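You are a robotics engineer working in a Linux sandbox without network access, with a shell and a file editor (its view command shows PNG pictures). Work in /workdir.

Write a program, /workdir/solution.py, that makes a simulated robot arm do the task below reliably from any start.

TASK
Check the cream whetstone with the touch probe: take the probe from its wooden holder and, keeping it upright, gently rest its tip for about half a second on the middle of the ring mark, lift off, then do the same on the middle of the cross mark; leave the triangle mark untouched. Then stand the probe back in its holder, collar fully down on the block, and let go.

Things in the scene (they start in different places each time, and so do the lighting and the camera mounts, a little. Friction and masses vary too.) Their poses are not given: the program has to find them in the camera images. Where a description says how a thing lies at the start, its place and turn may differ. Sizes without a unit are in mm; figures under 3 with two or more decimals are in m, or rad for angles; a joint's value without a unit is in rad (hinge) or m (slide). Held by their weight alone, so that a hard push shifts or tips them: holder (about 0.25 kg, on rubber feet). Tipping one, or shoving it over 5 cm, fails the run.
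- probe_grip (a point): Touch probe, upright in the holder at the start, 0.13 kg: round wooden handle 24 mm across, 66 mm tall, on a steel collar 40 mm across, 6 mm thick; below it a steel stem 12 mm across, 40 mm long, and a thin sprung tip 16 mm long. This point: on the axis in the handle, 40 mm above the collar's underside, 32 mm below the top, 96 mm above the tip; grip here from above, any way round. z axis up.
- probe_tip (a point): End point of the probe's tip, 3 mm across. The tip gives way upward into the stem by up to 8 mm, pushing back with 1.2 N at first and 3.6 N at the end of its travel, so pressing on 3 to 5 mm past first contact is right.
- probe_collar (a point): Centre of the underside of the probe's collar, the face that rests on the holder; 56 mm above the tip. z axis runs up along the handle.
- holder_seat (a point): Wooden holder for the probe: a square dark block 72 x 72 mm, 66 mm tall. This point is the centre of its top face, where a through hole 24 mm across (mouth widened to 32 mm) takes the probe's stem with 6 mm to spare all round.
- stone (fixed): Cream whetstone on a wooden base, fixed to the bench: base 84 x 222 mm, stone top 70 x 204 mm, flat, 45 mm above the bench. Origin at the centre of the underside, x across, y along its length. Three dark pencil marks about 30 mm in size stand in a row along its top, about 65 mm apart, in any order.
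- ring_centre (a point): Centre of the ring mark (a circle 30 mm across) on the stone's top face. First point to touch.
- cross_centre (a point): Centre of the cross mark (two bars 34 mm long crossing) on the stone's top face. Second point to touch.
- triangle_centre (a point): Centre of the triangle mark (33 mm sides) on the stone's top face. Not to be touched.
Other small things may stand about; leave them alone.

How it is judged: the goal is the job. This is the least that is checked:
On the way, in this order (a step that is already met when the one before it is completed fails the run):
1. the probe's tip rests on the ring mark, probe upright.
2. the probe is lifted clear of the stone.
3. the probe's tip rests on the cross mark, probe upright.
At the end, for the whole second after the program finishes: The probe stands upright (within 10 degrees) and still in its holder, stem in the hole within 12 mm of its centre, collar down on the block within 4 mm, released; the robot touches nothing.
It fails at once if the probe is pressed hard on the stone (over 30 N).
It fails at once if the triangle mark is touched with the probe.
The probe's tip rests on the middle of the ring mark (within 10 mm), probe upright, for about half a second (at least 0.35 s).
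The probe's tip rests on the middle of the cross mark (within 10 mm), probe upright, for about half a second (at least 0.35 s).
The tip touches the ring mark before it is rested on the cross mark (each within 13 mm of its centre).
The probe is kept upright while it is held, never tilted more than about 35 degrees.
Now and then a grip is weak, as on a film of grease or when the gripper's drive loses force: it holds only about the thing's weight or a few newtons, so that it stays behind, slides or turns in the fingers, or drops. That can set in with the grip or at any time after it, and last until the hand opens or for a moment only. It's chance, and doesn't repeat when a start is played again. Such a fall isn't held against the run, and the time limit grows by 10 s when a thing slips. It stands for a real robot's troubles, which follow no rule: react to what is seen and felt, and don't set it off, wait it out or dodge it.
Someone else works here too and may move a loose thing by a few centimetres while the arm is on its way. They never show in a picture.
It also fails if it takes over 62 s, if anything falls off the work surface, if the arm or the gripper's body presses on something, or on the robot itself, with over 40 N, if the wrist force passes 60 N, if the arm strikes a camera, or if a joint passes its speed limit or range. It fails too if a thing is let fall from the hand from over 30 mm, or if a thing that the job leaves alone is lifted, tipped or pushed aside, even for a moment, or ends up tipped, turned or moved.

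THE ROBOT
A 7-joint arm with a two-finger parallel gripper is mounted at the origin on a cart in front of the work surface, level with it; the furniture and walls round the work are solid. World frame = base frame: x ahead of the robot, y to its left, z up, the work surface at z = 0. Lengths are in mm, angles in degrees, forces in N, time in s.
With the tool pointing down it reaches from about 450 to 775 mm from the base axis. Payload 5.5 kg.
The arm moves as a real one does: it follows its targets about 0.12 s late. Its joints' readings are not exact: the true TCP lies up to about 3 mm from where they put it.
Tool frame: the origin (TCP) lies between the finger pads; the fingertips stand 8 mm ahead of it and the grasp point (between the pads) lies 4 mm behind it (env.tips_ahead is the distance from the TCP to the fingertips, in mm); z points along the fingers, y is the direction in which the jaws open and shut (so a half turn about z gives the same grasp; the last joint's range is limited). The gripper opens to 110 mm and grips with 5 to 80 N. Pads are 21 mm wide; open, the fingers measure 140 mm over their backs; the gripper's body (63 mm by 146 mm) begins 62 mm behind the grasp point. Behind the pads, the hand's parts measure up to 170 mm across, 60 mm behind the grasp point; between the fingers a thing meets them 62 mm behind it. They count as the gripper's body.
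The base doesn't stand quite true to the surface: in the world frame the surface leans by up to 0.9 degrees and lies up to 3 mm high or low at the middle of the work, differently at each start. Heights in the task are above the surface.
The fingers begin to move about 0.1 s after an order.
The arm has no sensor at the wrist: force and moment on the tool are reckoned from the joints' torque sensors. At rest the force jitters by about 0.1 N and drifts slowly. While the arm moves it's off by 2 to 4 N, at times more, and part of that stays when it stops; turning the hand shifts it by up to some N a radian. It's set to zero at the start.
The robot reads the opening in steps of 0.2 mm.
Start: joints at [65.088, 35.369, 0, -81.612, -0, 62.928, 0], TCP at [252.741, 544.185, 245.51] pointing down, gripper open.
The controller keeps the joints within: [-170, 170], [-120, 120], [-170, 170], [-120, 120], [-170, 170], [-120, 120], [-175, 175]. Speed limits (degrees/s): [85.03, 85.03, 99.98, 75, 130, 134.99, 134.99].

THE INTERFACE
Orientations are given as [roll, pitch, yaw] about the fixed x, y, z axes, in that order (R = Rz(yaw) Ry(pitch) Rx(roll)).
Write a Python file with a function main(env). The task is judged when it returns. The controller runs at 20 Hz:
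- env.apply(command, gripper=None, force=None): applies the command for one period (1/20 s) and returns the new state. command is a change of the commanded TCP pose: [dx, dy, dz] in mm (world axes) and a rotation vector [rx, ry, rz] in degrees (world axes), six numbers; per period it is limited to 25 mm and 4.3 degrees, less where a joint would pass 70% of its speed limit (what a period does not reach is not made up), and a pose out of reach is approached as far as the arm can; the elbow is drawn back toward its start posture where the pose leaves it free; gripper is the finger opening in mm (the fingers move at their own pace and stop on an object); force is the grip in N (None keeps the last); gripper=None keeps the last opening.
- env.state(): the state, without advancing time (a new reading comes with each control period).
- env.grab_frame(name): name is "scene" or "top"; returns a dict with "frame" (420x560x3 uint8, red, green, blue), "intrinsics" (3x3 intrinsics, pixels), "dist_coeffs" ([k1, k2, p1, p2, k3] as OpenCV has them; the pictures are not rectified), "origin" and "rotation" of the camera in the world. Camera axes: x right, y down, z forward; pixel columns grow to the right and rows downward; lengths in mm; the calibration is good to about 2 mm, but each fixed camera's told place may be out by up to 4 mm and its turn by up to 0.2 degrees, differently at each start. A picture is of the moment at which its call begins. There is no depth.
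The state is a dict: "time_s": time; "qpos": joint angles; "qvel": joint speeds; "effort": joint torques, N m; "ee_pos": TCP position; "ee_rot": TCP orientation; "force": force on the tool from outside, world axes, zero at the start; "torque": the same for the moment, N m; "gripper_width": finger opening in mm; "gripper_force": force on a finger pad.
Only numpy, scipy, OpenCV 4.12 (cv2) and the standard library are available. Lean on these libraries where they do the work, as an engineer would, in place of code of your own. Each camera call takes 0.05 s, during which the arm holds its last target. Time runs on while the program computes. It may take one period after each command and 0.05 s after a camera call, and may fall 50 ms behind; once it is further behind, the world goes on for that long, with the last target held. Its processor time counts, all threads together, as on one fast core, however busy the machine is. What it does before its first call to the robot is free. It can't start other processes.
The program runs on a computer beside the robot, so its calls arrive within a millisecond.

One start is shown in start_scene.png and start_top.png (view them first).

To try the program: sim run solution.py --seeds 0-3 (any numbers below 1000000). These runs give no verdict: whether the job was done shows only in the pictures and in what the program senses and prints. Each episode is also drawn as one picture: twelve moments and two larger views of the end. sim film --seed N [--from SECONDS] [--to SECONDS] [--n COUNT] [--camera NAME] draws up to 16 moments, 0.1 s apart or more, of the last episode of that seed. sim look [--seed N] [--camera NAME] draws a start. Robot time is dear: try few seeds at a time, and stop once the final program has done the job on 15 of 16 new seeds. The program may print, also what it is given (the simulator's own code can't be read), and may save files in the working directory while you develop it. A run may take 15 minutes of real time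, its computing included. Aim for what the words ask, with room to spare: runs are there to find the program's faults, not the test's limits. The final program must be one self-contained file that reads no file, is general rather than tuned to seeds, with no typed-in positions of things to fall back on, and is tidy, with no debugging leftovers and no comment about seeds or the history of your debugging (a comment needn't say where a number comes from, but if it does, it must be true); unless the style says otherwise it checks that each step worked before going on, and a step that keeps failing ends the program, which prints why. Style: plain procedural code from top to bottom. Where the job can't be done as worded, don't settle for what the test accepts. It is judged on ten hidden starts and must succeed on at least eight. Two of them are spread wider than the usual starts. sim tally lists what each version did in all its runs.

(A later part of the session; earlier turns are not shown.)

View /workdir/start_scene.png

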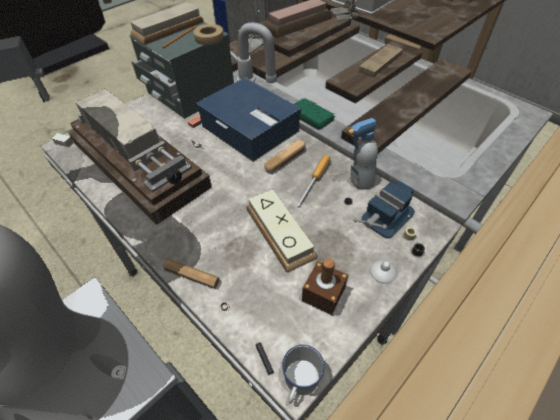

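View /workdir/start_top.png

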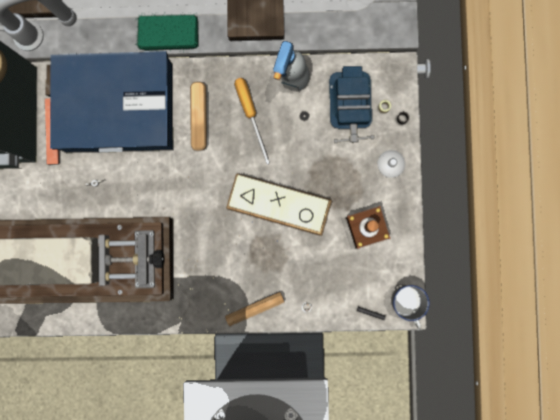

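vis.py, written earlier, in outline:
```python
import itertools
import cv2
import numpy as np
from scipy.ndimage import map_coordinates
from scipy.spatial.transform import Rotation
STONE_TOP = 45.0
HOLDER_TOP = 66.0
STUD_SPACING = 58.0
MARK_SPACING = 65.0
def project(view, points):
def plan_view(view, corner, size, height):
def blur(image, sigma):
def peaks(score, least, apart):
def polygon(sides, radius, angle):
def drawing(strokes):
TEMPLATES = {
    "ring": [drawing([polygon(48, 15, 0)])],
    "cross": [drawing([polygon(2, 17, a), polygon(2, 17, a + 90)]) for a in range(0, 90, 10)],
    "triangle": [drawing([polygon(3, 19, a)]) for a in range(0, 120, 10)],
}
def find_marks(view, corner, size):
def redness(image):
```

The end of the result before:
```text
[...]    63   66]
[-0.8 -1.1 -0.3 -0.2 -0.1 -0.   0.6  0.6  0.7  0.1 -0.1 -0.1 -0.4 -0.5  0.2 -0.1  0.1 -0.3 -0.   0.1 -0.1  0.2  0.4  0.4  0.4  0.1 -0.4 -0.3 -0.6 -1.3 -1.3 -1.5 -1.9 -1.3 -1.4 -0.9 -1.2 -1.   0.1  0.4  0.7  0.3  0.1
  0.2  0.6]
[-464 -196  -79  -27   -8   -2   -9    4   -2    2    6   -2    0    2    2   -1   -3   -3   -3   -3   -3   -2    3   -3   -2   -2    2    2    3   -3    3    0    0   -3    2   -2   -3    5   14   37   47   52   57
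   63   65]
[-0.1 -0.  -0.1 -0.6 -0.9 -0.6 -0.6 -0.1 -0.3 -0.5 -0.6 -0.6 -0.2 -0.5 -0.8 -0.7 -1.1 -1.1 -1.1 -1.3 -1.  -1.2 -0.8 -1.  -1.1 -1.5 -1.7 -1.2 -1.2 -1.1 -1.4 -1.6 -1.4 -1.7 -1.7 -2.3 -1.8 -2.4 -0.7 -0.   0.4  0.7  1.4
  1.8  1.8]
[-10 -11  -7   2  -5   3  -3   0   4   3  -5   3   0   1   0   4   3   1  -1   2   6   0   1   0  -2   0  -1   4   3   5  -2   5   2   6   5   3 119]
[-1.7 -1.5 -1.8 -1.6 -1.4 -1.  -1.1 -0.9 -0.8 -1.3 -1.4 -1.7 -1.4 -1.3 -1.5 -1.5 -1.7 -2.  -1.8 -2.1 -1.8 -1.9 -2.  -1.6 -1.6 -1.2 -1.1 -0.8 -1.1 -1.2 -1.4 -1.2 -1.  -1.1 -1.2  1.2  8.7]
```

```bash
cd /workdir; cat >> vis.py <<'E'
def find_collar(view, guess, reach):
    """guess: xyz of collar top"""
    away = guess[:2] - view["origin"][:2]
    away /= np.linalg.norm(away)
    grid = np.moveaxis(np.mgrid[-22:23, -22:23], 0, -1)
    from_axis = np.linalg.norm(grid - np.maximum(grid @ away, 0)[..., None] * away, axis=2)
    template = blur((from_axis < 12).astype(np.float32), 1.5)
    mask = ((np.linalg.norm(grid, axis=2) < 17.5) & (grid @ away < 10)).astype(np.float32)
    corner = guess[:2] - reach - 22
    red = redness(plan_view(view, corner, (2 * reach + 45,) * 2, guess[2]))
    score = np.nan_to_num(cv2.matchTemplate(red, template, cv2.TM_CCOEFF_NORMED, mask=mask))
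    found = peaks(score, 0.3, 9)
    return [(round(float(s),2),(p+corner+22-guess[:2]).round(1)) for s,p in found[:2]]
E
cat > t4.py <<'E'
import pickle,glob,vis
from vis import *
vis.DBG=True
np.set_printoptions(precision=2,suppress=True,linewidth=200)
for f in sorted(glob.glob('data/ex*.pkl')):
    L,F,m,h=pickle.load(open(f,'rb'))
    for n,s,sc,tp in F:
        g=np.r_[h,72] if n in('start','high','hover','down','end') else s['ee_pos']-[0,0,30]
        H=find_holder(sc,h-110,(220,220))
        print(n,None if H is None else H-h,find_collar(sc,g,30))
E
python3 t4.py
```

```text
(np.int64(4), np.float32(0.12), array([0.81, 0.81, 0.78, 0.77], dtype=float32), array([0.8, 0.9, 0. , 0. ]))
start [-1.38  0.36] [(0.98, array([0.7, 1.8])), (0.81, array([28.3, 23.1]))]
(np.int64(4), np.float32(0.09), array([0.51, 0.47, 0.82, 0.78], dtype=float32), array([0.9, 1. , 0. , 0. ]))
high [-1.36  0.29] [(0.98, array([0.8, 1.7])), (0.85, array([-17.8,  26.8]))]
hover None [(0.98, array([0.1, 1.3])), (0.58, array([26.1,  0.5]))]
down None [(0.98, array([-0. ,  1.4])), (0.63, array([-24.5,  22.3]))]
closed None [(0.99, array([-5. , -0.7])), (0.63, array([19.8, 18.9]))]
lift None [(0.99, array([-4.6, -1. ])), (0.65, array([26.9, 24.2]))]
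(np.int64(4), np.float32(0.13), array([0.55, 0.53, 0.83, 0.84], dtype=float32), array([0.7, 0.8, 0.2, 0.2]))
above [-1.4   0.32] [(0.97, array([-3.5, -0.9])), (0.68, array([13.7, 12.3]))]
(np.int64(4), np.float32(0.13), array([0.51, 0.52, 0.86, 0.83], dtype=float32), array([0.8, 0.9, 0.2, 0.2]))
near [-1.35  0.38] [(0.97, array([-3.7, -1.2])), (0.39, array([-29.2,  17.2]))]
(np.int64(4), np.float32(0.13), array([0.52, 0.86, 0.82, 0.65], dtype=float32), array([1.8, 1. , 0.3, 0.3]))
touch [-1.05 -0.17] [(0.97, array([-3.8, -1.1])), (0.66, array([21.1, 18. ]))]
above None [(0.98, array([-3.3, -1.1])), (0.69, array([18.6, 13.3]))]
near None [(0.98, array([-3.6, -1.3])), (0.68, array([12.,  9.]))]
touch None [(0.98, array([-3.9, -1.2])), (0.67, array([13.3,  9.7]))]
back None [(0.98, array([-4.6, -1.1])), (0.67, array([27.4, 24. ]))]
seated None [(0.99, array([-4.8, -0.3])), (0.62, array([13.6, 14.2]))]
end None [(0.98, array([0.5, 2. ])), (0.82, array([-15.1,  29.3]))]
(np.int64(3), np.float32(0.17), array([0.67, 0.66, 0.64], dtype=float32), array([29.6,  0.4,  0.2,  0.2]))
start [ 2.22 -2.51] [(0.97, array([ 4.3, -0.9])), (0.61, array([-23.2,  22.2]))]
(np.int64(3), np.float32(0.17), array([0.64, 0.44, 0.68], dtype=float32), array([ 0.4, 23.6,  0.2,  0.2]))
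high [ 2.13 -2.43] [(0.97, array([ 4.1, -0.6])), (0.51, array([-28.4,  17.1]))]
(np.int64(3), np.float32(0.16), array([0.68, 0.45, 0.67], dtype=float32), array([ 0.4, 26.8,  0.2,  0.2]))
hover [ 2.17 -2.43] [(0.98, array([ 4.4, -1. ])), (0.52, array([-27.1,  19. ]))]
(np.int64(3), np.float32(0.15), array([0.44, 0.41, 0.39], dtype=float32), array([45.9,  0.8,  0.1,  0.1]))
down [ 1.59 -2.92] [(0.98, array([ 4.4, -0.9])), (0.54, array([-24.8,  19.7]))]
(np.int64(3), np.float32(0.15), array([0.5 , 0.43, 0.36], dtype=float32), array([5.6, 0.4, 0.1, 0.1]))
closed [ 1.31 -2.1 ] [(0.97, array([2.5, 2.5])), (0.6, array([21.9, 16.9]))]
(np.int64(3), np.float32(0.16), array([0.64, 0.48, 0.66], dtype=float32), array([0.6, 4.3, 0. , 0. ]))
lift [ 1.56 -1.79] [(0.98, array([2.8, 1.9])), (0.68, array([-20.6,  22. ]))]
(np.int64(4), np.float32(0.18), array([0.68, 0.66, 0.64, 0.6 ], dtype=float32), array([0.7, 0.7, 0.1, 0.1]))
above [ 1.57 -1.83] [(0.97, array([2.7, 2.1])), (0.48, array([-20.3,  21.9]))]
(np.int64(4), np.float32(0.18), array([0.68, 0.68, 0.64, 0.58], dtype=float32), array([0.5, 0.4, 0.1, 0.1]))
near [ 1.62 -1.85] [(0.98, array([2.7, 2.4])), (0.64, array([19.4, 15.7]))]
(np.int64(4), np.float32(0.18), array([0.66, 0.62, 0.59, 0.66], dtype=float32), array([0.6, 0.4, 0.3, 0.3]))
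touch [ 1.56 -1.87] [(0.98, array([2.4, 2. ])), (0.65, array([20.4, 16.8]))]
(np.int64(4), np.float32(0.18), array([0.65, 0.66, 0.63, 0.57], dtype=float32), array([0.4, 0.5, 0.1, 0.1]))
above [ 1.62 -1.88] [(0.96, array([2. , 2.1])), (0.68, array([16.2, 21.8]))]
(np.int64(4), np.float32(0.18), array([0.66, 0.66, 0.64, 0.57], dtype=float32), array([1.1, 1. , 0. , 0. ]))
near [ 1.53 -1.84] [(0.97, array([2. , 2.4])), (0.68, array([16.9, 23.1]))]
(np.int64(4), np.float32(0.18), array([0.66, 0.67, 0.63, 0.58], dtype=float32), array([1.2, 0.9, 0. , 0. ]))
touch [ 1.5  -1.84] [(0.96, array([2.1, 2.4])), (0.68, array([18.3, 24.6]))]
(np.int64(3), np.float32(0.16), array([0.43, 0.66, 0.64], dtype=float32), array([3.6, 0.6, 0.1, 0.1]))
back [ 1.73 -2.  ] [(0.98, array([2.7, 2.1])), (0.66, array([-20.9,  22. ]))]
(np.int64(3), np.float32(0.15), array([0.36, 0.51, 0.49], dtype=float32), array([1.2, 4.2, 0.1, 0.1]))
seated [ 1.45 -1.98] [(0.98, array([3. , 2.7])), (0.62, array([20.5, 15.7]))]
(np.int64(3), np.float32(0.16), array([0.65, 0.44, 0.67], dtype=float32), array([ 0.4, 28.1,  0.2,  0.2]))
end [ 1.74 -1.96] [(0.98, array([2.6, 2.2])), (0.57, array([-24.7,  22.8]))]
```

```bash
cd /workdir; cat > solution.py <<'E'
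"""Take the touch probe from its holder, rest its tip on the whetstone's ring and cross, and put it back.

Lengths are in mm, forces in N, times in s and angles in degrees.
"""
import itertools

import cv2
import numpy as np
from scipy.ndimage import map_coordinates
from scipy.spatial.transform import Rotation

cv2.setNumThreads(1)

# The things.
STONE_TOP = 45.0
MARK_SPACING = 65.0
HOLDER_TOP = 66.0
STUD_SPACING = 58.0       # side of the square of brass studs on the holder's top
HANDLE_WIDTH = 24.0
HANDLE_FOOT = 74.5        # height at which the seated handle appears to meet its collar
TIP_BELOW_COLLAR = 56.0

# Heights of the TCP.
GRIP_Z = 102.0            # grasp point 40 mm above the seated collar's underside
TOUCH_Z = GRIP_Z + TIP_BELOW_COLLAR - HOLDER_TOP + STONE_TOP
MOUTH_Z = GRIP_Z + TIP_BELOW_COLLAR
HOVER_Z = 170.0
CARRY_Z = 185.0

# The robot.
PERIOD = 0.05
LAG = 0.12
OPEN_WIDTH = 70.0
GRIP_FORCE = 50.0
BUMP_FORCE = 12.0
CONTACT_YIELD = 0.025     # the arm gives way by this much under about 1 N
PRESS_DEPTH = 4.0
REST_TIME = 0.5
SLIDE_LIMIT = 4.0
TRIES = 4

BENCH_MIDDLE, BENCH_REACH = np.array([570.0, -40.0]), np.array([290, 400])


class JobFailed(Exception):
    """A step went wrong in a way that trying again did not or cannot mend."""


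# ---------------------------------------------------------------- seeing

def project(view, points):
    """Pixels at which world points appear."""
    turn = Rotation.from_euler("xyz", view["rotation"], degrees=True).as_matrix()
    local = (points - view["origin"]) @ turn
    ray = local[..., :2] / local[..., 2:]
    k1, k2, _, _, k3 = view["dist_coeffs"]
    r2 = (ray ** 2).sum(-1, keepdims=True)
    matrix = view["intrinsics"]
    return ray * (1 + r2 * (k1 + r2 * (k2 + r2 * k3))) * np.diag(matrix)[:2] + matrix[:2, 2]


def plan_view(view, middle, reach, height):
    """The picture laid on a level plane at 1 mm a pixel; pixel (i, j) lies at middle - reach + (i, j)."""
    rows, columns = 2 * np.broadcast_to(reach, 2) + 1
    places = np.dstack(np.mgrid[:rows, :columns]) + middle - reach
    pixels = project(view, np.dstack([places, np.full((rows, columns), height)]))
    return cv2.remap(view["frame"], pixels.astype(np.float32), None, cv2.INTER_CUBIC).astype(np.float32)


def blur(image, sigma):
    return cv2.GaussianBlur(image, (0, 0), sigma)


def redness(image):
    """High on the holder and the handle, low on steel and the bench, in light or shadow."""
    return (image[..., 0] - image[..., 1]) / (image[..., 0] + image[..., 1] + 10)


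def peaks(score, least, apart):
    """Local maxima as (value, sub-pixel place), the best first."""
    top = (score >= cv2.dilate(score, np.ones((apart, apart), np.uint8))) & (score > least)
    found = []
    for i, j in np.argwhere(top[1:-1, 1:-1]) + 1:
        before = np.array([score[i - 1, j], score[i, j - 1]])
        after = np.array([score[i + 1, j], score[i, j + 1]])
        shift = (after - before) / (2 * (2 * score[i, j] - before - after) + 1e-9)
        found.append((score[i, j], np.array([i, j]) + shift))
    return sorted(found, key=lambda peak: -peak[0])


def polygon(corners, radius, angle):
    turns = np.radians(angle) + np.arange(corners) * 2 * np.pi / corners
    return radius * np.column_stack([np.cos(turns), np.sin(turns)])


def pencil_drawing(*strokes):
    """A 49 x 49 mm template of closed pencil strokes about its middle."""
    canvas = np.zeros((245, 245), np.uint8)
    cv2.polylines(canvas, [np.int32(np.round(stroke * 5 + 122)) for stroke in strokes], True, 255, 12)
    return blur(cv2.resize(canvas, (49, 49), interpolation=cv2.INTER_AREA).astype(np.float32), 1.6)


def find_marks(view):
    """Centres of the ring, the cross and the triangle by name, or None."""
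    shapes = {
        "ring": [pencil_drawing(polygon(48, 15, 0))],
        "cross": [pencil_drawing(polygon(2, 17, a), polygon(2, 17, a + 90)) for a in range(0, 90, 10)],
        "triangle": [pencil_drawing(polygon(3, 19, a)) for a in range(0, 120, 10)],
    }
    darkness = -np.log(plan_view(view, BENCH_MIDDLE, BENCH_REACH + 24, STONE_TOP)[..., 1] + 10)
    ink = cv2.morphologyEx(darkness, cv2.MORPH_TOPHAT, np.ones((11, 11), np.uint8))
    candidates = []
    for templates in shapes.values():
        score = np.max([cv2.matchTemplate(ink, t, cv2.TM_CCOEFF_NORMED) for t in templates], axis=0)
        candidates.append(peaks(score, 0.6, 21)[:5])
    for trio in sorted(itertools.product(*candidates), key=lambda trio: -sum(score for score, _ in trio)):
        places = np.array([place for _, place in trio]) + BENCH_MIDDLE - BENCH_REACH
        gaps = sorted(np.linalg.norm(a - b) for a, b in itertools.combinations(places, 2))
        if np.allclose(gaps, MARK_SPACING * np.array([1, 1, 2]), atol=20):
            return dict(zip(shapes, places))
    return None


def find_holder(view, middle, reach):
    """Centre of the holder's top, from three or four brass studs round a brown face, or None."""
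    image = plan_view(view, middle, reach, HOLDER_TOP)
    red = redness(image)
    red = blur(red - np.percentile(red, 30), 1.5)
    yellow = blur(np.log(np.maximum(image[..., 1] - image[..., 2], 0) + 15), 2)
    spots = cv2.morphologyEx(yellow, cv2.MORPH_TOPHAT, np.ones((13, 13), np.uint8))
    found = peaks(spots * (blur(red, 5) > 0.015), 0.2, 9)[:80]
    strengths = np.array([strength for strength, _ in found])
    studs = np.array([place for _, place in found])
    best, centre = 0.0, None
    for a, b in itertools.permutations(studs, 2):
        if abs(np.linalg.norm(b - a) - STUD_SPACING) > 3:
            continue
        square = polygon(4, STUD_SPACING / np.sqrt(2), np.degrees(np.arctan2(*(b - a)[::-1])) - 135)
        guess = (a + b - square[0] - square[1]) / 2
        misses = np.linalg.norm((guess + square)[:, None] - studs, axis=2)
        seen, nearest = misses.min(1) < 2.5, misses.argmin(1)
        face = np.median(map_coordinates(red, (guess + polygon(24, 28, 0)).T, order=1))
        score = face * strengths[nearest[seen]].sum()
        if seen.sum() >= 3 and face > 0.03 and score > best:
            best, centre = score, (studs[nearest] - square)[seen].mean(0) + middle - reach
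    return centre


def find_probe(view, middle, reach, height):
    """Where the brown handle meets the steel collar, taken to be at the given height, or None."""
    away = (middle - view["origin"][:2]) / np.linalg.norm(middle - view["origin"][:2])
    grid = np.dstack(np.mgrid[-22:23, -22:23])
    from_axis = np.linalg.norm(grid - np.maximum(grid @ away, 0)[..., None] * away, axis=2)
    handle = blur((from_axis < HANDLE_WIDTH / 2).astype(np.float32), 1.5)
    collar = ((np.linalg.norm(grid, axis=2) < 17.5) & (grid @ away < 10)).astype(np.float32)
    red = redness(plan_view(view, middle, reach + 22, height))
    score = np.nan_to_num(cv2.matchTemplate(red, handle, cv2.TM_CCOEFF_NORMED, mask=collar), posinf=0)
    found = peaks(score, 0.88, 9)
    return found[0][1] + middle - reach if found else None


def survey(env):
    """The marks and the holder, and the shift that takes the scene camera's readings to the same frame.

    That frame lies halfway between the two cameras' readings. The marks' places relative to the holder
    come from the top camera, which an error in height misleads least.
    """
    for _ in range(TRIES):
        top, scene = env.grab_frame("top"), env.grab_frame("scene")
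        marks, from_top = find_marks(top), find_holder(top, BENCH_MIDDLE, BENCH_REACH)
        if marks is None or from_top is None:
            continue
        from_scene = find_holder(scene, from_top, 70)
        if from_scene is not None and np.linalg.norm(from_top - from_scene) < 16:
            shift = (from_top - from_scene) / 2
            return {name: place - shift for name, place in marks.items()}, from_top - shift, shift
    raise JobFailed("the three marks and the holder could not all be found")


# ---------------------------------------------------------------- moving

def wait(env, seconds, **grip):
    for _ in range(round(seconds / PERIOD)):
        env.apply(np.zeros(6), **grip)


def tcp(env):
    return env.state()["ee_pos"]


def move(env, xy, z, speed=200.0, yaw=None):
    """Move smoothly, along an arc about the base, with the tool pointing down; False if it bumps."""
    for _ in range(TRIES):
        state = env.state()
        start, turn = state["ee_pos"], np.zeros(3)
        if yaw is not None:
            now, wanted = Rotation.from_euler("xyz", [state["ee_rot"], [180, 0, yaw]], degrees=True)
            turn = (wanted * now.inv()).as_rotvec(degrees=True)
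        ends = np.array([[np.hypot(x, y), np.arctan2(y, x), h] for x, y, h in (start, (*xy, z))])
        distance = np.linalg.norm([*xy, z] - start)
        seconds = max(np.pi / 2 * distance / speed, np.sqrt(distance / 150), np.linalg.norm(turn) / 40, 0.1)
        shares = (1 - np.cos(np.linspace(0, np.pi, round(seconds / PERIOD) + 1))) / 2
        radius, bearing, height = (ends[0] + shares[:, None] * (ends[1] - ends[0])).T
        path = np.column_stack([radius * np.cos(bearing), radius * np.sin(bearing), height, shares[:, None] * turn])
        for step in np.diff(path, axis=0):
            force = env.apply(step)["force"]
            if np.linalg.norm(force) > max(BUMP_FORCE, np.linalg.norm(state["force"]) + BUMP_FORCE / 2):
                env.apply(np.r_[-step[:3] * LAG / PERIOD, 0, 0, 0])
                wait(env, 0.2)
                return False
        wait(env, 0.2)
        if np.linalg.norm(tcp(env) - [*xy, z]) < 1:
            return True
    raise JobFailed(f"the arm cannot reach {np.round([*xy, z])}")


def travel(env, xy, z, speed=200.0, yaw=None):
    """A move along which nothing should be in the way."""
    if not move(env, xy, z, speed, yaw):
        raise JobFailed(f"the arm met something on its way to {np.round([*xy, z])}")


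def feel_down(env, lowest, speed):
    """Sink steadily until something is touched; the TCP's height and how far its target is below, or None.

    The force reading ripples by as much as the sprung tip pushes, so a touch is told chiefly from the
    step that it makes in how far the arm trails its target.
    """
    state = env.state()
    target, unloaded, trailing = state["ee_pos"][2], state["force"][2], []
    while target > lowest:
        target -= speed * PERIOD
        state = env.apply([0, 0, -speed * PERIOD, 0, 0, 0])
        trailing.append(state["ee_pos"][2] - target)
        yielded = len(trailing) > 8 and trailing[-1] - np.median(trailing[5:-2][-8:]) > CONTACT_YIELD
        if yielded or state["force"][2] - unloaded > BUMP_FORCE / 2:
            return state["ee_pos"][2], trailing[-1]
    wait(env, 0.2)
    return None


# ---------------------------------------------------------------- the job

def facing_yaw(view, xy):
    """The hand's yaw at which the camera looks between the fingers."""
    return np.degrees(np.arctan2(*(view["origin"][:2] - xy)[::-1]))


def locate_standing_probe(env, near, shift):
    """Where the probe stands in its holder, which may have been moved."""
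    for _ in range(TRIES):
        view = env.grab_frame("scene")
        holder = find_holder(view, near - shift, 120)
        middle, reach = (near - shift, 60) if holder is None else (holder, 12)
        probe = find_probe(view, middle, reach, HANDLE_FOOT)
        if probe is not None:
            return probe + shift
    raise JobFailed("the probe is not seen standing in its holder")


def measure_slide(env, offset, shift):
    """How far the probe has slid down in the fingers, from its shift along the camera's line of sight."""
    for _ in range(2):
        view, hand = env.grab_frame("scene"), tcp(env)
        expected = np.r_[hand[:2] + offset - shift, hand[2] - GRIP_Z + HANDLE_FOOT]
        seen = find_probe(view, expected[:2], 36, expected[2])
        if seen is not None:
            sight = view["origin"] - expected
            per_mm = sight[:2] / sight[2]
            return (seen - expected[:2]) @ per_mm / (per_mm @ per_mm)
    raise JobFailed("the probe is no longer in the hand")


def take_probe(env, place, shift):
    """Grip the probe and lift it out; returns the offset from the TCP to the probe's axis."""
    yaw = facing_yaw(env.grab_frame("scene"), place)
    for _ in range(TRIES + 2):
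        env.apply(np.zeros(6), gripper=OPEN_WIDTH)
        travel(env, tcp(env)[:2], max(tcp(env)[2], HOVER_Z))
        travel(env, place, tcp(env)[2], 450, yaw)
        place = locate_standing_probe(env, place, shift)
        travel(env, place, HOVER_Z)
        place = locate_standing_probe(env, place, shift)
        if np.linalg.norm(place - tcp(env)[:2]) > 2 or not move(env, place, GRIP_Z, 100):
            continue
        place = locate_standing_probe(env, place, shift)
        if np.linalg.norm(place - tcp(env)[:2]) > 2.5:
            continue
        for width in np.linspace(HANDLE_WIDTH + 16, HANDLE_WIDTH - 4, 8):
            env.apply(np.zeros(6), gripper=width, force=GRIP_FORCE)
        wait(env, 0.25, gripper=0)
        if abs(env.state()["gripper_width"] - HANDLE_WIDTH) > 3:
            print("The fingers did not close on the handle; trying again.")
            continue
        offset = locate_standing_probe(env, place, shift) - tcp(env)[:2]
        travel(env, tcp(env)[:2], GRIP_Z + 20)
        slide = measure_slide(env, offset, shift)
        if slide < SLIDE_LIMIT:
            travel(env, tcp(env)[:2], CARRY_Z)
            return offset
        print(f"The probe stayed {slide:.0f} mm behind; gripping it again.")
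        seat_and_release(env, slide)
    raise JobFailed("the probe could not be taken from its holder")


def touch_mark(env, mark, offset, shift):
    """Rest the tip on a mark and lift off again; False if the probe has slid and needs a new grip."""
    above = mark - offset
    travel(env, above, CARRY_Z)
    slide = measure_slide(env, offset, shift)
    if abs(slide) > SLIDE_LIMIT:
        return False
    travel(env, above, TOUCH_Z + 16, 100)
    contact = feel_down(env, TOUCH_Z - 12, 10)
    if contact is None:
        raise JobFailed("the tip did not meet the stone")
    _, trailing = contact
    for _ in range(3):
        env.apply([0, 0, -(PRESS_DEPTH - 0.5 - trailing) / 3, 0, 0, 0])
    wait(env, REST_TIME + 0.1)
    travel(env, above, CARRY_Z)
    return True


def seat_and_release(env, slide):
    """With the stem in the hole, lower the collar onto the block and open; False if it stops short."""
    xy, seated = tcp(env)[:2], GRIP_Z + slide
    if tcp(env)[2] > seated + 5 and not move(env, xy, seated + 5, 50):
        return False
    contact = feel_down(env, seated - 5, 5)
    if contact is not None:
        env.apply([0, 0, contact[1], 0, 0, 0])
    wait(env, 0.1)
    wait(env, 0.35, gripper=OPEN_WIDTH)
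    return True


def return_probe(env, holder, offset, shift):
    """Stand the probe in the holder, wherever that now is, and back away; returns the holder's place."""
    for _ in range(TRIES + 2):
        travel(env, tcp(env)[:2], CARRY_Z)
        seen = find_holder(env.grab_frame("scene"), holder - shift, 120)
        holder = holder if seen is None else seen + shift
        travel(env, holder - offset, CARRY_Z)
        slide = measure_slide(env, offset, shift)
        travel(env, holder - offset, MOUTH_Z + slide + 14, 100)
        seen = find_holder(env.grab_frame("scene"), holder - shift, 120)
        if seen is not None and np.linalg.norm(seen + shift - holder) > 2.5:
            continue
        if feel_down(env, MOUTH_Z + slide - 8, 25) is None and seat_and_release(env, slide):
            travel(env, tcp(env)[:2], HOVER_Z)
            return holder
        print("The probe met the holder on its way in; trying again.")
    raise JobFailed("the probe could not be put back in its holder")


def check_stone(env):
    marks, holder, shift = survey(env)
    to_touch = ["ring", "cross"]
    for _ in range(TRIES):
        offset = take_probe(env, holder, shift)
        holder = tcp(env)[:2] + offset
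        while to_touch and touch_mark(env, marks[to_touch[0]], offset, shift):
            print(f"Touched the {to_touch.pop(0)}.")
        holder = return_probe(env, holder, offset, shift)
        locate_standing_probe(env, holder, shift)
        if not to_touch:
            return
        print("The probe slid in the fingers; taking a new grip.")
    raise JobFailed("the probe keeps sliding in the fingers")


def main(env):
    try:
        check_stone(env)
        print("Done: the probe stands in its holder.")
    except JobFailed as reason:
        print(f"Stopped: {reason}.")
E
cat > dev.py <<'E'
import sys,pickle,time,os; sys.path.insert(0,'/workdir')
import numpy as np, solution as S
class W:
    def __init__(s,e): s.e=e; s.L=[]; s.F=[]; s.tips_ahead=e.tips_ahead; s.c=np.zeros(3)
    def state(s): return s.e.state()
    def apply(s,c,gripper=None,force=None):
        r=s.e.apply(c,gripper=gripper,force=force); s.c=s.c+np.asarray(c)[:3]; s.L.append(dict(r,cmd=s.c,g=gripper)); return r
    def grab_frame(s,n):
        st=s.e.state(); f=s.e.grab_frame(n); s.F.append((n,st,f)); return f
def main(env):
    w=W(env); C=[]
    def wrap(n):
        f=getattr(S,n)
        def g(*a,**k):
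            r=f(*a,**k); t=env.state()
            C.append((n,t['time_s'],r))
            if n!='survey': C2.append('%s@%.1f=%s'%(n[:9],t['time_s'],r if r is None else np.round(r,1)))
            return r
        setattr(S,n,g)
    C2=[]
    for n in ('survey','measure_slide','feel_down','take_probe','locate_standing_probe','find_holder'):
        if hasattr(S,n): wrap(n)
    try: S.main(w)
    finally:
        i=time.time_ns()%10**12
        gf=[s['gripper_force'] for s in w.L if 20<s['gripper_width']<24.1]
        print(i,' '.join(C2)); print('pad force', np.percentile(gf,[3,10,50]).round(1) if gf else None)
        pickle.dump((w.L,w.F,C),open('/workdir/data/r%d.pkl'%i,'wb'))
E
cat > t5.py <<'E'
import pickle,glob
from solution import *
np.set_printoptions(precision=1,suppress=True,linewidth=200)
for f in sorted(glob.glob('data/s*.pkl')):
    d=pickle.load(open(f,'rb'))
    a=find_holder(d['top'],BENCH_MIDDLE,BENCH_REACH); b=find_holder(d['scene'],a,70)
    print(a,b-a,find_probe(d['scene'],b,12,HANDLE_FOOT)-b, find_marks(d['top'])['ring'])
for f in sorted(glob.glob('data/ex*.pkl')):
    L,F,m,h=pickle.load(open(f,'rb'))
    print([None if (H:=find_holder(sc,h,120)) is None else (H-h).round(1).tolist() for n,s,sc,tp in F])
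E
python3 t5.py
```

```text
[ 500.8 -210.4] [ 4.4 -5.1] [1.  0.9] [ 598.1 -115.3]
[ 442.8 -252.7] [-2.7  0.7] [0.6 0.4] [ 616.3 -119.9]
[ 552.4 -291.6] [-6.9  1.5] [1.  0.1] [519.6 -14.1]
[ 424.6 -178. ] [-1.5  1.5] [1.  0.8] [531.6  59.4]
[ 502.1 -321.5] [ 2.  -1.4] [1.3 0.3] [435.9 -19.9]
[ 565.  -211.2] [4.8 0.9] [1.2 0.6] [507.8 -66.9]
[ 398.1 -185.3] [3.  5.4] [0.7 1.1] [ 600.1 -115.8]
[ 618.5 -123.4] [-2.5 -0.5] [-0.3  1. ] [440.4   3.2]
[ 499.9 -318.5] [5.3 2. ] [0.9 0.2] [514.4   7. ]
[ 467.2 -226.5] [-5.8  1.8] [1.2 0.8] [571.2 -45.4]
[ 420.2 -212. ] [2.6 2.5] [1.1 0.9] [552.  -2.]
[ 456.7 -148.3] [ 0.4 -1.3] [0.5 0.9] [580.2  73.4]
[ 490.6 -263.1] [-2.4  1.3] [1.2 0.6] [441.6 -31.8]
[ 583.3 -231. ] [ 1.9 -2.3] [1.3 1. ] [471.9 -56.5]
[ 521.9 -285.9] [ 2.4 -0.5] [1.2 0.7] [522.3  10.6]
[ 569.  -259.9] [-2.2 -6.2] [1.4 0.6] [514.2 -55.1]
[[-1.4, 0.4], [-1.4, 0.3], [-1.4, 0.4], [-1.0, -0.1], [-1.1, 0.4], [-1.3, 0.3], [-1.4, 0.3], [-1.3, 0.4], [-1.1, -0.2], [-1.4, 0.2], [-1.6, -0.1], [-1.4, -0.1], [-1.3, 0.2], [-1.3, 0.6], [-1.4, 0.3]]
[[2.2, -2.5], [2.1, -2.4], [2.2, -2.4], [1.6, -2.9], [1.3, -2.1], [1.6, -1.8], [1.6, -1.8], [1.6, -1.8], [1.6, -1.9], [1.6, -1.9], [1.5, -1.8], [1.5, -1.8], [1.7, -2.0], [1.5, -2.0], [1.7, -2.0]]
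```

```bash
cd /workdir; sim run dev.py --seeds 2-7
```

```text
seed 2: ran (30.0 s, 0.25 s of it while the program computed)
  peaks (forces smoothed over 0.04 s; joint_speed as a share of its limit): {'wrist_N': 8.6, 'joint_speed': 0.51}
  printed:
    Touched the ring.
    Touched the cross.
    Done: the probe stands in its holder.
    265254879537 find_hold@0.3=[ 552.4 -291.6] find_hold@0.3=[ 545.5 -290. ] find_hold@4.1=[ 545.5 -290. ] locate_st@4.1=[ 549.9 -290.8] find_hold@5.0=[ 545.1 -289.9] locate_st@5.0=[ 550.  -290.9] find_hold@6.3=[ 545.4 -289.9] locate_st@6.3=[ 550. -291.] find_hold@7.0=[ 545.2 -289.1] locate_st@7.0=[ 549.3 -287.8] measure_s@7.7=1.4 take_prob@8.5=[-0.7  3.1] measure_s@10.9=3.0 feel_down@13.2=[138.1   1. ] measure_s@15.7=2.8 feel_down@17.9=[139.1   1. ] find_hold@19.7=[ 545.1 -288.9] measure_s@22.6=1.2 find_hold@23.1=[ 545.1 -289.1] feel_down@24.2=None feel_down@27.2=[101.6   0.6] find_hold@28.7=[ 544.6 -288.9] locate_st@28.7=[ 548.4 -290.1]
    pad force [49.9 49.9 49.9]
seed 3: ran (43.52 s, 0.27 s of it while the program computed)
  peaks (forces smoothed over 0.04 s; joint_speed as a share of its limit): {'wrist_N': 18.03, 'joint_speed': 0.54}
  printed:
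    The probe slid in the fingers; taking a new grip.
    Touched the ring.
    Touched the cross.
    Done: the probe stands in its holder.
    276144505776 find_hold@0.4=[ 424.6 -178. ] find_hold@0.4=[ 423.1 -176.6] find_hold@3.6=[ 422.9 -176.7] locate_st@3.6=[ 424.5 -176.5] find_hold@4.6=[ 423.1 -176.6] locate_st@4.6=[ 424.5 -176.3] find_hold@5.9=[ 423.2 -176.7] locate_st@5.9=[ 424.3 -176.7] find_hold@6.6=[ 422.7 -176.4] locate_st@6.6=[ 424.3 -176.1] measure_s@7.2=0.5 take_prob@8.0=[-0.3  0.3] measure_s@10.3=5.0 find_hold@10.7=[ 423.3 -176.5] measure_s@13.0=1.8 find_hold@13.5=[ 423.1 -176.6] feel_down@14.6=None feel_down@17.6=[101.8   0.6] find_hold@19.0=[ 423.  -176.7] locate_st@19.0=[ 424.  -177.7] find_hold@19.8=[ 423.  -176.5] locate_st@19.8=[ 423.7 -177.9] find_hold@20.1=[ 422.9 -176.6] locate_st@20.1=[ 423.7 -178. ] find_hold@21.4=[ 422.9 -176.5] locate_st@21.4=[ 423.7 -178. ] find_hold@22.1=[ 422.8 -176.6] locate_st@22.1=[ 423.5 -177.9] measure_s@22.7=-0.3 take_prob@23.6=[-0.2  0.1] measure_s@25.9=3.7 feel_down@28.1=[139.1   1. ] measure_s@30.5=2.7 feel_down@32.8=[138.6   1. ] find_hold@34.7=[ 423.4 -176.4] measure_s@36.5=-0.1 find_hold@37.1=[ 422.8 -176.7] feel_down@38.2=None feel_down@40.8=[101.9   0.6] find_hold@42.2=[ 423.  -176.6] locate_st@42.2=[ 424.  -177.2]
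    pad force [49.9 49.9 49.9]
seed 4: ran (28.82 s, 0.22 s of it while the program computed)
  peaks (forces smoothed over 0.04 s; joint_speed as a share of its limit): {'wrist_N': 8.23, 'joint_speed': 0.51}
  printed:
    Touched the ring.
    Touched the cross.
    Done: the probe stands in its holder.
    266588290050 find_hold@0.3=[ 565.  -211.2] find_hold@0.3=[ 569.8 -210.3] find_hold@3.8=[ 569.8 -210.4] locate_st@3.8=[ 568.1 -210.3] find_hold@4.8=[ 569.9 -210.4] locate_st@4.8=[ 568.6 -210.2] find_hold@6.1=[ 569.9 -210. ] locate_st@6.1=[ 568.4 -210.2] find_hold@6.8=[ 569.7 -210.3] locate_st@6.8=[ 566.7 -207.2] measure_s@7.4=0.3 take_prob@8.2=[-2.  3.] measure_s@9.7=0.0 feel_down@12.2=[136.1   1. ] measure_s@15.0=-0.2 feel_down@17.6=[135.6   1. ] find_hold@19.5=[ 569.7 -210.3] measure_s@21.9=-0.3 find_hold@22.4=[ 569.5 -210.3] feel_down@23.5=None feel_down@26.1=[101.9   0.6] find_hold@27.5=[ 569.7 -210.3] locate_st@27.5=[ 566.9 -210.6]
    pad force [50. 50. 50.]
seed 5: ran (12.92 s, 0.28 s of it while the program computed)
  peaks (forces smoothed over 0.04 s; joint_speed as a share of its limit): {'wrist_N': 2.97, 'joint_speed': 0.51}
  printed:
    Stopped: the probe is no longer in the hand.
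    254697259715 find_hold@0.4=[ 502.1 -321.5] find_hold@0.4=[ 504.2 -322.9] find_hold@4.5=[ 504.  -323.1] locate_st@4.5=[ 504.8 -321.9] find_hold@5.5=[ 504.1 -322.9] locate_st@5.5=[ 504.6 -322. ] find_hold@6.8=[ 504.2 -323. ] locate_st@6.8=[ 504.4 -322.1] find_hold@7.5=[ 504.  -322.9] locate_st@7.5=[ 504.3 -320.2] measure_s@8.1=0.0 take_prob@8.9=[-0.4  1.9]
    pad force [50. 50. 50.]
seed 6: ran (29.02 s, 0.28 s of it while the program computed)
  peaks (forces smoothed over 0.04 s; joint_speed as a share of its limit): {'wrist_N': 18.37, 'joint_speed': 0.54}
  printed:
    Touched the ring.
    Touched the cross.
    Done: the probe stands in its holder.
    278970306407 find_hold@0.4=[ 398.1 -185.3] find_hold@0.4=[ 401.1 -179.9] find_hold@3.9=[ 401.1 -179.9] locate_st@3.9=[ 400.3 -181.5] find_hold@4.9=[ 401.1 -179.9] locate_st@4.9=[ 400.4 -181.5] find_hold@6.2=[ 401.3 -180.2] locate_st@6.2=[ 400.3 -181.9] find_hold@6.9=[ 401.  -179.8] locate_st@6.9=[ 400.2 -181.1] measure_s@7.5=-0.3 take_prob@8.3=[-0.3  0.4] measure_s@10.2=-1.7 feel_down@12.9=[134.6   1. ] measure_s@15.4=-2.1 feel_down@18.0=[135.1   1. ] find_hold@19.9=[ 401.  -179.7] measure_s@22.0=-0.2 find_hold@22.6=[ 401.2 -180. ] feel_down@23.7=None feel_down@26.3=[101.8   0.6] find_hold@27.7=[ 401.1 -179.8] locate_st@27.7=[ 399.5 -182.7]
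    pad force [50. 50. 50.]
seed 7: ran (28.56 s, 0.21 s of it while the program computed)
  peaks (forces smoothed over 0.04 s; joint_speed as a share of its limit): {'wrist_N': 6.78, 'joint_speed': 0.49}
  printed:
    Touched the ring.
    Touched the cross.
    Done: the probe stands in its holder.
    288356601680 find_hold@0.3=[ 618.5 -123.4] find_hold@0.3=[ 615.9 -124.1] find_hold@3.6=[ 615.2 -123.1] locate_st@3.6=[ 616.6 -122.7] find_hold@4.6=[ 615.2 -123.2] locate_st@4.6=[ 616.5 -122.9] find_hold@5.9=[ 615.1 -123.7] locate_st@5.9=[ 617.3 -122.4] find_hold@6.6=[ 615.1 -122.7] locate_st@6.6=[ 616.6 -120.8] measure_s@7.2=0.2 take_prob@8.0=[0.1 2.1] measure_s@10.0=1.6 feel_down@12.5=[135.6   1. ] measure_s@15.0=0.3 feel_down@17.6=[134.6   1. ] find_hold@19.5=[ 615.2 -122.5] measure_s@21.3=1.2 find_hold@21.8=[ 614.9 -122.5] feel_down@22.9=None feel_down@25.9=[101.7   0.6] find_hold@27.3=[ 614.8 -122.7] locate_st@27.3=[ 614.9 -123. ]
    pad force [49.9 49.9 49.9]
seed 2 drawn, picture: /workdir/pics/film_24_2.png
seed 3 drawn, picture: /workdir/pics/film_24_3.png
seed 4 drawn, picture: /workdir/pics/film_24_4.png
seed 5 drawn, picture: /workdir/pics/film_24_5.png
seed 6 drawn, picture: /workdir/pics/film_24_6.png
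seed 7 drawn, picture: /workdir/pics/film_24_7.png
6 run
```

View /workdir/pics/film_24_5.png

```bash
cd /workdir; sim film --seed 5 --from 8 --to 12 --n 16; cat > lg.py <<'E'
import pickle,sys,numpy as np
np.set_printoptions(precision=2,suppress=True,linewidth=200)
L,F,C=pickle.load(open('data/r%s.pkl'%sys.argv[1],'rb'))
a,b=map(float,sys.argv[2:4])
for s in L:
    if a<=s['time_s']<=b: print('%.2f'%s['time_s'],s['ee_pos'],s['force'],s['torque'],'%.1f %.2f'%(s['gripper_width'],s['gripper_force']))
E
python3 lg.py 254697259715 7.2 11.7
```

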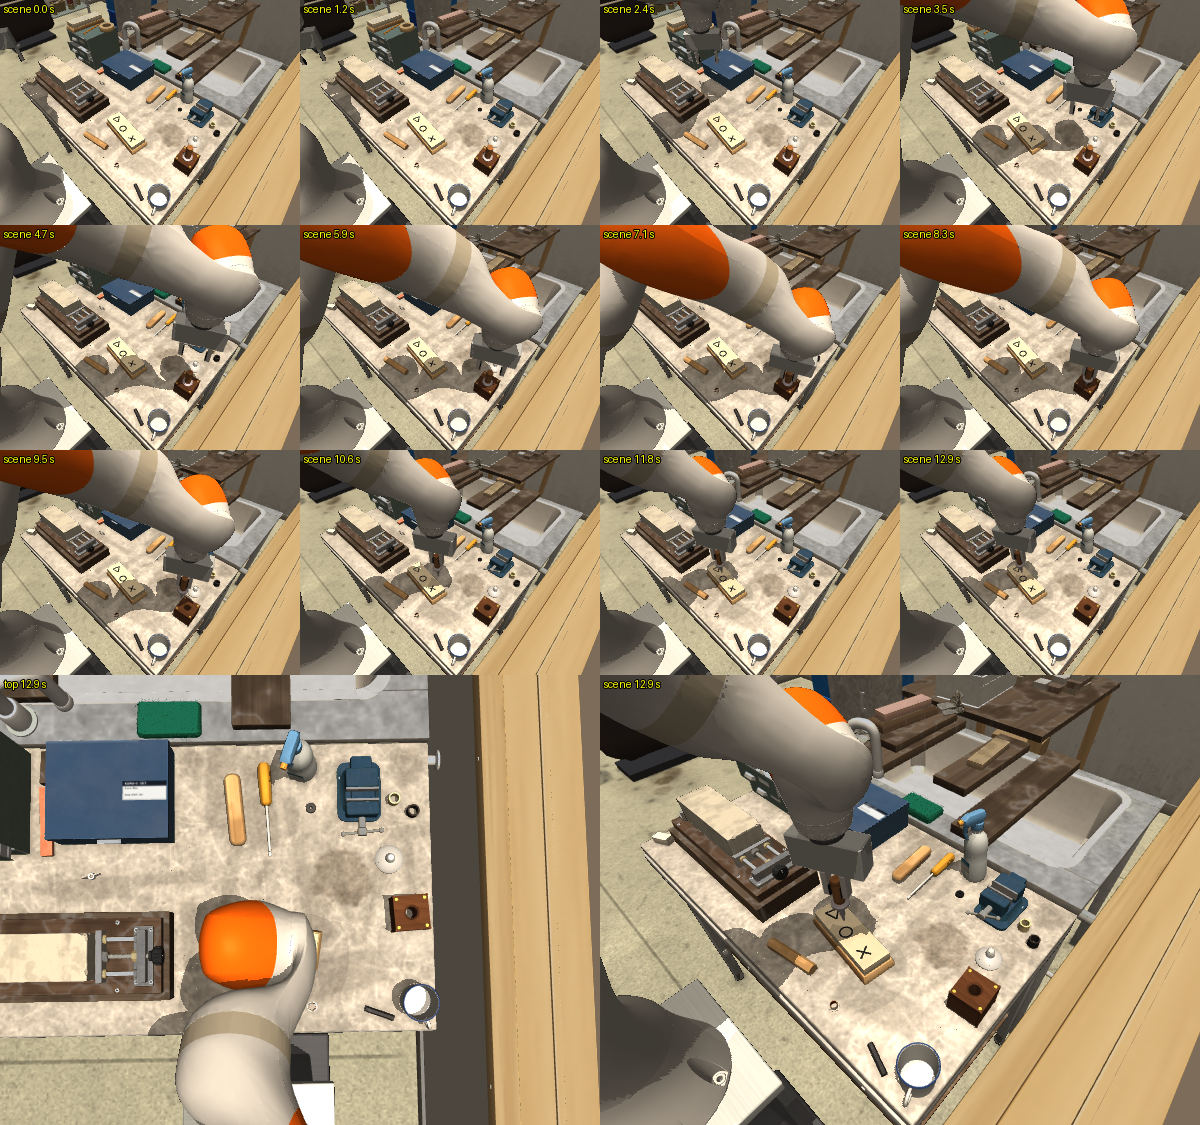

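```text
picture: /workdir/pics/part_0_5.png
7.22 [ 504.68 -322.13  102.  ] [ 3.78 -2.35  0.67] [-0.72 -1.22  0.1 ] 24.4 0.49
7.28 [ 504.64 -322.1   101.98] [ 3.66 -2.55  1.32] [-0.76 -1.19  0.03] 23.2 49.99
7.33 [ 504.65 -322.1   101.98] [ 3.65 -2.39  1.16] [-0.74 -1.15  0.03] 23.2 49.99
7.38 [ 504.65 -322.09  101.99] [ 3.62 -2.41  1.22] [-0.72 -1.16  0.04] 23.2 49.99
7.42 [ 504.65 -322.1   101.98] [ 3.44 -2.41  1.02] [-0.72 -1.15  0.03] 23.2 49.99
7.53 [ 504.63 -322.08  102.01] [ 3.49 -2.49  0.17] [-0.74 -1.16  0.04] 23.2 49.99
7.58 [ 504.57 -322.01  102.34] [ 3.39 -1.62 -2.48] [-0.61 -1.08  0.04] 23.2 49.99
7.62 [ 504.49 -321.95  103.62] [ 2.84 -1.7  -3.37] [-0.51 -0.83 -0.01] 23.2 49.99
7.67 [ 504.46 -321.94  106.15] [ 2.65 -1.73 -3.07] [-0.48 -0.72 -0.01] 23.2 49.99
7.72 [ 504.49 -321.95  109.67] [ 2.12 -1.71 -2.77] [-0.44 -0.57 -0.05] 23.2 49.99
7.78 [ 504.55 -322.    113.58] [ 2.4  -0.19 -1.73] [ 0.03 -0.65  0.25] 23.2 49.99
7.83 [ 504.62 -322.02  117.13] [ 2.45 -0.54 -2.28] [-0.   -0.4   0.14] 23.2 49.99
7.88 [ 504.67 -322.07  119.66] [ 2.56 -1.02 -1.43] [-0.18 -0.55  0.1 ] 23.2 49.99
7.92 [ 504.68 -322.08  121.01] [ 1.81 -1.07 -1.28] [-0.26 -0.44  0.02] 23.2 49.99
7.97 [ 504.65 -322.06  121.57] [ 2.45 -0.59 -1.87] [-0.07 -0.56  0.14] 23.2 49.99
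8.03 [ 504.61 -322.04  121.78] [ 2.73 -0.39 -2.04] [-0.11 -0.65  0.17] 23.2 49.99
8.12 [ 504.58 -322.01  121.91] [ 2.28 -0.42 -2.62] [-0.03 -0.56  0.17] 23.2 49.99
8.18 [ 504.55 -321.99  122.28] [ 2.31 -0.69 -2.82] [-0.17 -0.7   0.16] 23.2 49.99
8.22 [ 504.49 -321.96  123.56] [ 2.46 -1.18 -3.72] [-0.3  -0.64  0.06] 23.2 49.99
8.28 [ 504.47 -321.93  126.18] [ 2.41 -0.56 -3.89] [-0.13 -0.62  0.13] 23.2 49.99
8.32 [ 504.45 -321.92  130.24] [ 3.   -0.56 -2.72] [-0.2  -0.99  0.24] 23.2 49.99
8.38 [ 504.49 -321.94  135.61] [ 3.8  -2.42 -4.09] [-0.58 -0.98  0.02] 23.2 49.99
8.43 [ 504.52 -321.97  141.99] [ 2.68 -0.77 -2.95] [-0.21 -0.74  0.14] 23.2 49.99
8.47 [ 504.57 -322.    149.03] [ 3.63 -0.   -2.32] [ 0.04 -1.01  0.36] 23.2 49.99
8.53 [ 504.6  -322.03  156.32] [ 3.25 -1.14 -1.37] [-0.35 -0.99  0.14] 23.2 49.99
8.57 [ 504.65 -322.05  163.46] [ 2.99  0.05 -1.78] [ 0.13 -0.73  0.31] 23.2 49.99
8.62 [ 504.68 -322.07  170.  ] [ 2.32 -0.98 -0.6 ] [-0.34 -0.71  0.05] 23.2 49.99
8.68 [ 504.7  -322.09  175.59] [ 3.47 -0.7  -0.49] [-0.16 -0.97  0.24] 23.2 49.99
8.72 [ 504.71 -322.1   179.9 ] [ 2.82 -0.76 -0.32] [-0.21 -0.79  0.17] 23.2 49.99
8.78 [ 504.73 -322.11  182.69] [ 1.85 -0.77 -0.25] [-0.22 -0.49  0.05] 23.2 49.99
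8.82 [ 504.7  -322.09  184.11] [ 1.69 -1.05 -0.44] [-0.33 -0.6   0.02] 23.2 49.99
8.88 [ 504.66 -322.06  184.69] [ 2.21 -1.28 -1.  ] [-0.46 -0.72 -0.  ] 23.2 49.99
8.93 [ 504.62 -322.05  184.92] [ 2.06 -1.58 -1.51] [-0.46 -0.64 -0.05] 23.2 49.99
8.97 [ 504.6  -322.02  185.  ] [ 2.14 -1.63 -1.71] [-0.5  -0.65 -0.04] 23.2 49.99
9.03 [ 504.61 -321.87  185.03] [ 1.96 -1.82 -1.62] [-0.44 -0.57 -0.05] 23.2 49.99
9.07 [ 504.66 -321.3   185.04] [ 2.52 -1.74 -1.66] [-0.36 -0.8   0.1 ] 23.2 49.99
9.12 [ 504.71 -320.23  185.03] [ 2.96 -0.87 -1.13] [-0.12 -0.98  0.31] 23.2 49.99
9.18 [ 504.85 -318.45  185.04] [ 3.19 -1.68 -0.61] [-0.52 -1.16  0.13] 23.2 49.99
9.22 [ 505.01 -315.95  185.01] [ 3.19 -1.5  -1.1 ] [-0.4  -1.08  0.18] 23.2 49.99
9.28 [ 505.28 -312.78  185.04] [ 3.07 -2.09  0.12] [-0.62 -1.24  0.1 ] 23.2 49.99
9.32 [ 505.55 -308.91  185.04] [ 3.   -2.5  -0.39] [-0.75 -1.01 -0.04] 23.2 49.99
9.38 [ 505.83 -304.34  185.04] [ 1.79 -2.81 -1.22] [-0.79 -0.56 -0.21] 23.2 49.99
9.43 [ 506.11 -299.14  185.05] [ 2.93 -2.39 -1.39] [-0.61 -0.94  0.01] 23.2 49.99
9.47 [ 506.36 -293.32  185.05] [ 2.48 -2.02 -1.14] [-0.51 -0.88  0.04] 23.2 49.99
9.53 [ 506.56 -286.91  185.05] [ 3.26 -2.98 -1.54] [-0.77 -1.03 -0.05] 23.2 49.99
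9.57 [ 506.69 -279.94  185.05] [ 2.7  -1.95 -1.51] [-0.52 -0.8   0.01] 23.2 49.99
9.62 [ 506.73 -272.46  185.06] [ 3.9  -1.09 -0.8 ] [-0.33 -1.32  0.29] 23.2 49.99
9.68 [ 506.66 -264.49  185.06] [ 2.99 -1.47 -2.03] [-0.35 -0.83  0.12] 23.2 49.99
9.72 [ 506.46 -256.1   185.07] [ 3.18 -1.02 -1.64] [-0.23 -0.91  0.2 ] 23.2 49.99
9.78 [ 506.09 -247.32  185.07] [ 2.97 -1.28 -1.28] [-0.34 -1.    0.16] 23.2 49.99
9.82 [ 505.56 -238.2   185.08] [ 2.65 -0.58 -1.85] [-0.09 -0.77  0.23] 23.2 49.99
9.88 [ 504.85 -228.8   185.09] [ 2.87 -1.79 -1.48] [-0.52 -0.88  0.01] 23.2 49.99
9.93 [ 503.93 -219.15  185.09] [ 4.5  -1.71 -1.77] [-0.5  -1.29  0.16] 23.2 49.99
9.97 [ 502.8  -209.33  185.1 ] [ 3.88 -1.33 -1.69] [-0.43 -1.14  0.17] 23.2 49.99
10.03 [ 501.46 -199.35  185.1 ] [ 3.7  -1.41 -1.46] [-0.44 -1.17  0.16] 23.2 49.99
10.07 [ 499.89 -189.31  185.1 ] [ 3.23 -1.39 -2.7 ] [-0.2  -0.78  0.15] 23.2 49.99
10.12 [ 498.11 -179.24  185.11] [ 3.14 -1.67 -2.09] [-0.46 -0.85  0.02] 23.2 49.99
10.18 [ 496.12 -169.18  185.12] [ 2.69 -2.13 -1.24] [-0.66 -0.81 -0.1 ] 23.2 49.99
10.22 [ 493.92 -159.19  185.12] [ 3.73 -0.64 -1.98] [-0.19 -1.06  0.25] 23.2 49.99
10.28 [ 491.52 -149.33  185.13] [ 3.78 -1.27 -1.71] [-0.46 -1.19  0.15] 23.2 49.99
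10.32 [ 488.93 -139.63  185.13] [ 3.79 -0.94 -1.64] [-0.39 -1.08  0.14] 23.2 49.99
10.38 [ 486.19 -130.12  185.14] [ 3.8  -0.93 -1.36] [-0.33 -1.19  0.22] 23.2 49.99
10.43 [ 483.29 -120.86  185.13] [ 2.09  0.78 -1.98] [ 0.19 -0.52  0.26] 23.2 49.99
10.47 [ 480.29 -111.9   185.14] [ 3.96 -0.6  -1.51] [-0.29 -1.22  0.25] 23.2 49.99
10.53 [ 477.19 -103.25  185.15] [ 1.97 -0.96 -2.21] [-0.25 -0.5   0.  ] 23.2 49.99
10.57 [474.03 -94.94 185.15] [ 4.13 -2.02 -2.27] [-0.65 -1.2   0.02] 23.2 49.99
10.62 [470.82 -87.01 185.15] [ 2.62 -0.47 -1.61] [-0.35 -0.8   0.07] 23.2 49.99
10.68 [467.62 -79.48 185.15] [ 3.63 -0.41 -0.71] [-0.3  -1.3   0.26] 23.2 49.99
10.72 [464.43 -72.37 185.15] [ 4.01 -2.33 -1.06] [-0.88 -1.32 -0.05] 23.2 49.99
10.78 [461.3  -65.7  185.16] [ 1.73 -0.93  0.29] [-0.59 -0.9  -0.03] 23.2 49.99
10.82 [458.25 -59.48 185.15] [ 2.87  0.75 -0.16] [-0.02 -1.17  0.36] 23.2 49.99
10.88 [455.32 -53.73 185.16] [ 3.15 -1.55 -1.34] [-0.67 -1.09 -0.01] 23.2 49.99
10.93 [452.53 -48.45 185.16] [ 2.19 -0.55 -1.63] [-0.27 -0.8   0.11] 23.2 49.99
10.97 [449.92 -43.66 185.16] [ 3.16 -0.08 -1.83] [-0.2  -1.    0.22] 23.2 49.99
11.03 [447.49 -39.35 185.16] [ 2.85 -0.88 -1.28] [-0.48 -1.01  0.07] 23.2 49.99
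11.07 [445.3  -35.54 185.16] [ 3.82 -0.63 -1.7 ] [-0.33 -1.21  0.21] 23.2 49.99
11.12 [443.34 -32.23 185.16] [ 2.86 -0.71 -3.04] [-0.18 -0.72  0.13] 23.2 49.99
11.18 [441.64 -29.42 185.16] [ 2.99 -0.57 -2.15] [-0.27 -0.94  0.16] 23.2 49.99
11.22 [440.22 -27.1  185.16] [ 3.92 -1.06 -1.76] [-0.44 -1.24  0.16] 23.2 49.99
11.28 [439.09 -25.29 185.16] [ 3.55 -0.84 -1.31] [-0.41 -1.07  0.13] 23.2 49.99
11.32 [438.32 -23.98 185.19] [ 4.02 -0.85 -2.08] [-0.32 -1.18  0.21] 23.2 49.99
11.38 [437.76 -23.19 185.17] [ 3.56 -0.41 -2.64] [-0.14 -1.    0.27] 23.2 49.99
11.43 [437.49 -22.75 185.16] [ 3.62 -0.2  -2.27] [-0.02 -1.01  0.32] 23.2 49.99
11.47 [437.37 -22.58 185.16] [ 3.42 -0.46 -2.09] [-0.13 -1.05  0.28] 23.2 49.99
11.53 [437.33 -22.51 185.15] [ 3.5  -0.59 -2.34] [-0.11 -0.98  0.27] 23.2 49.99
```

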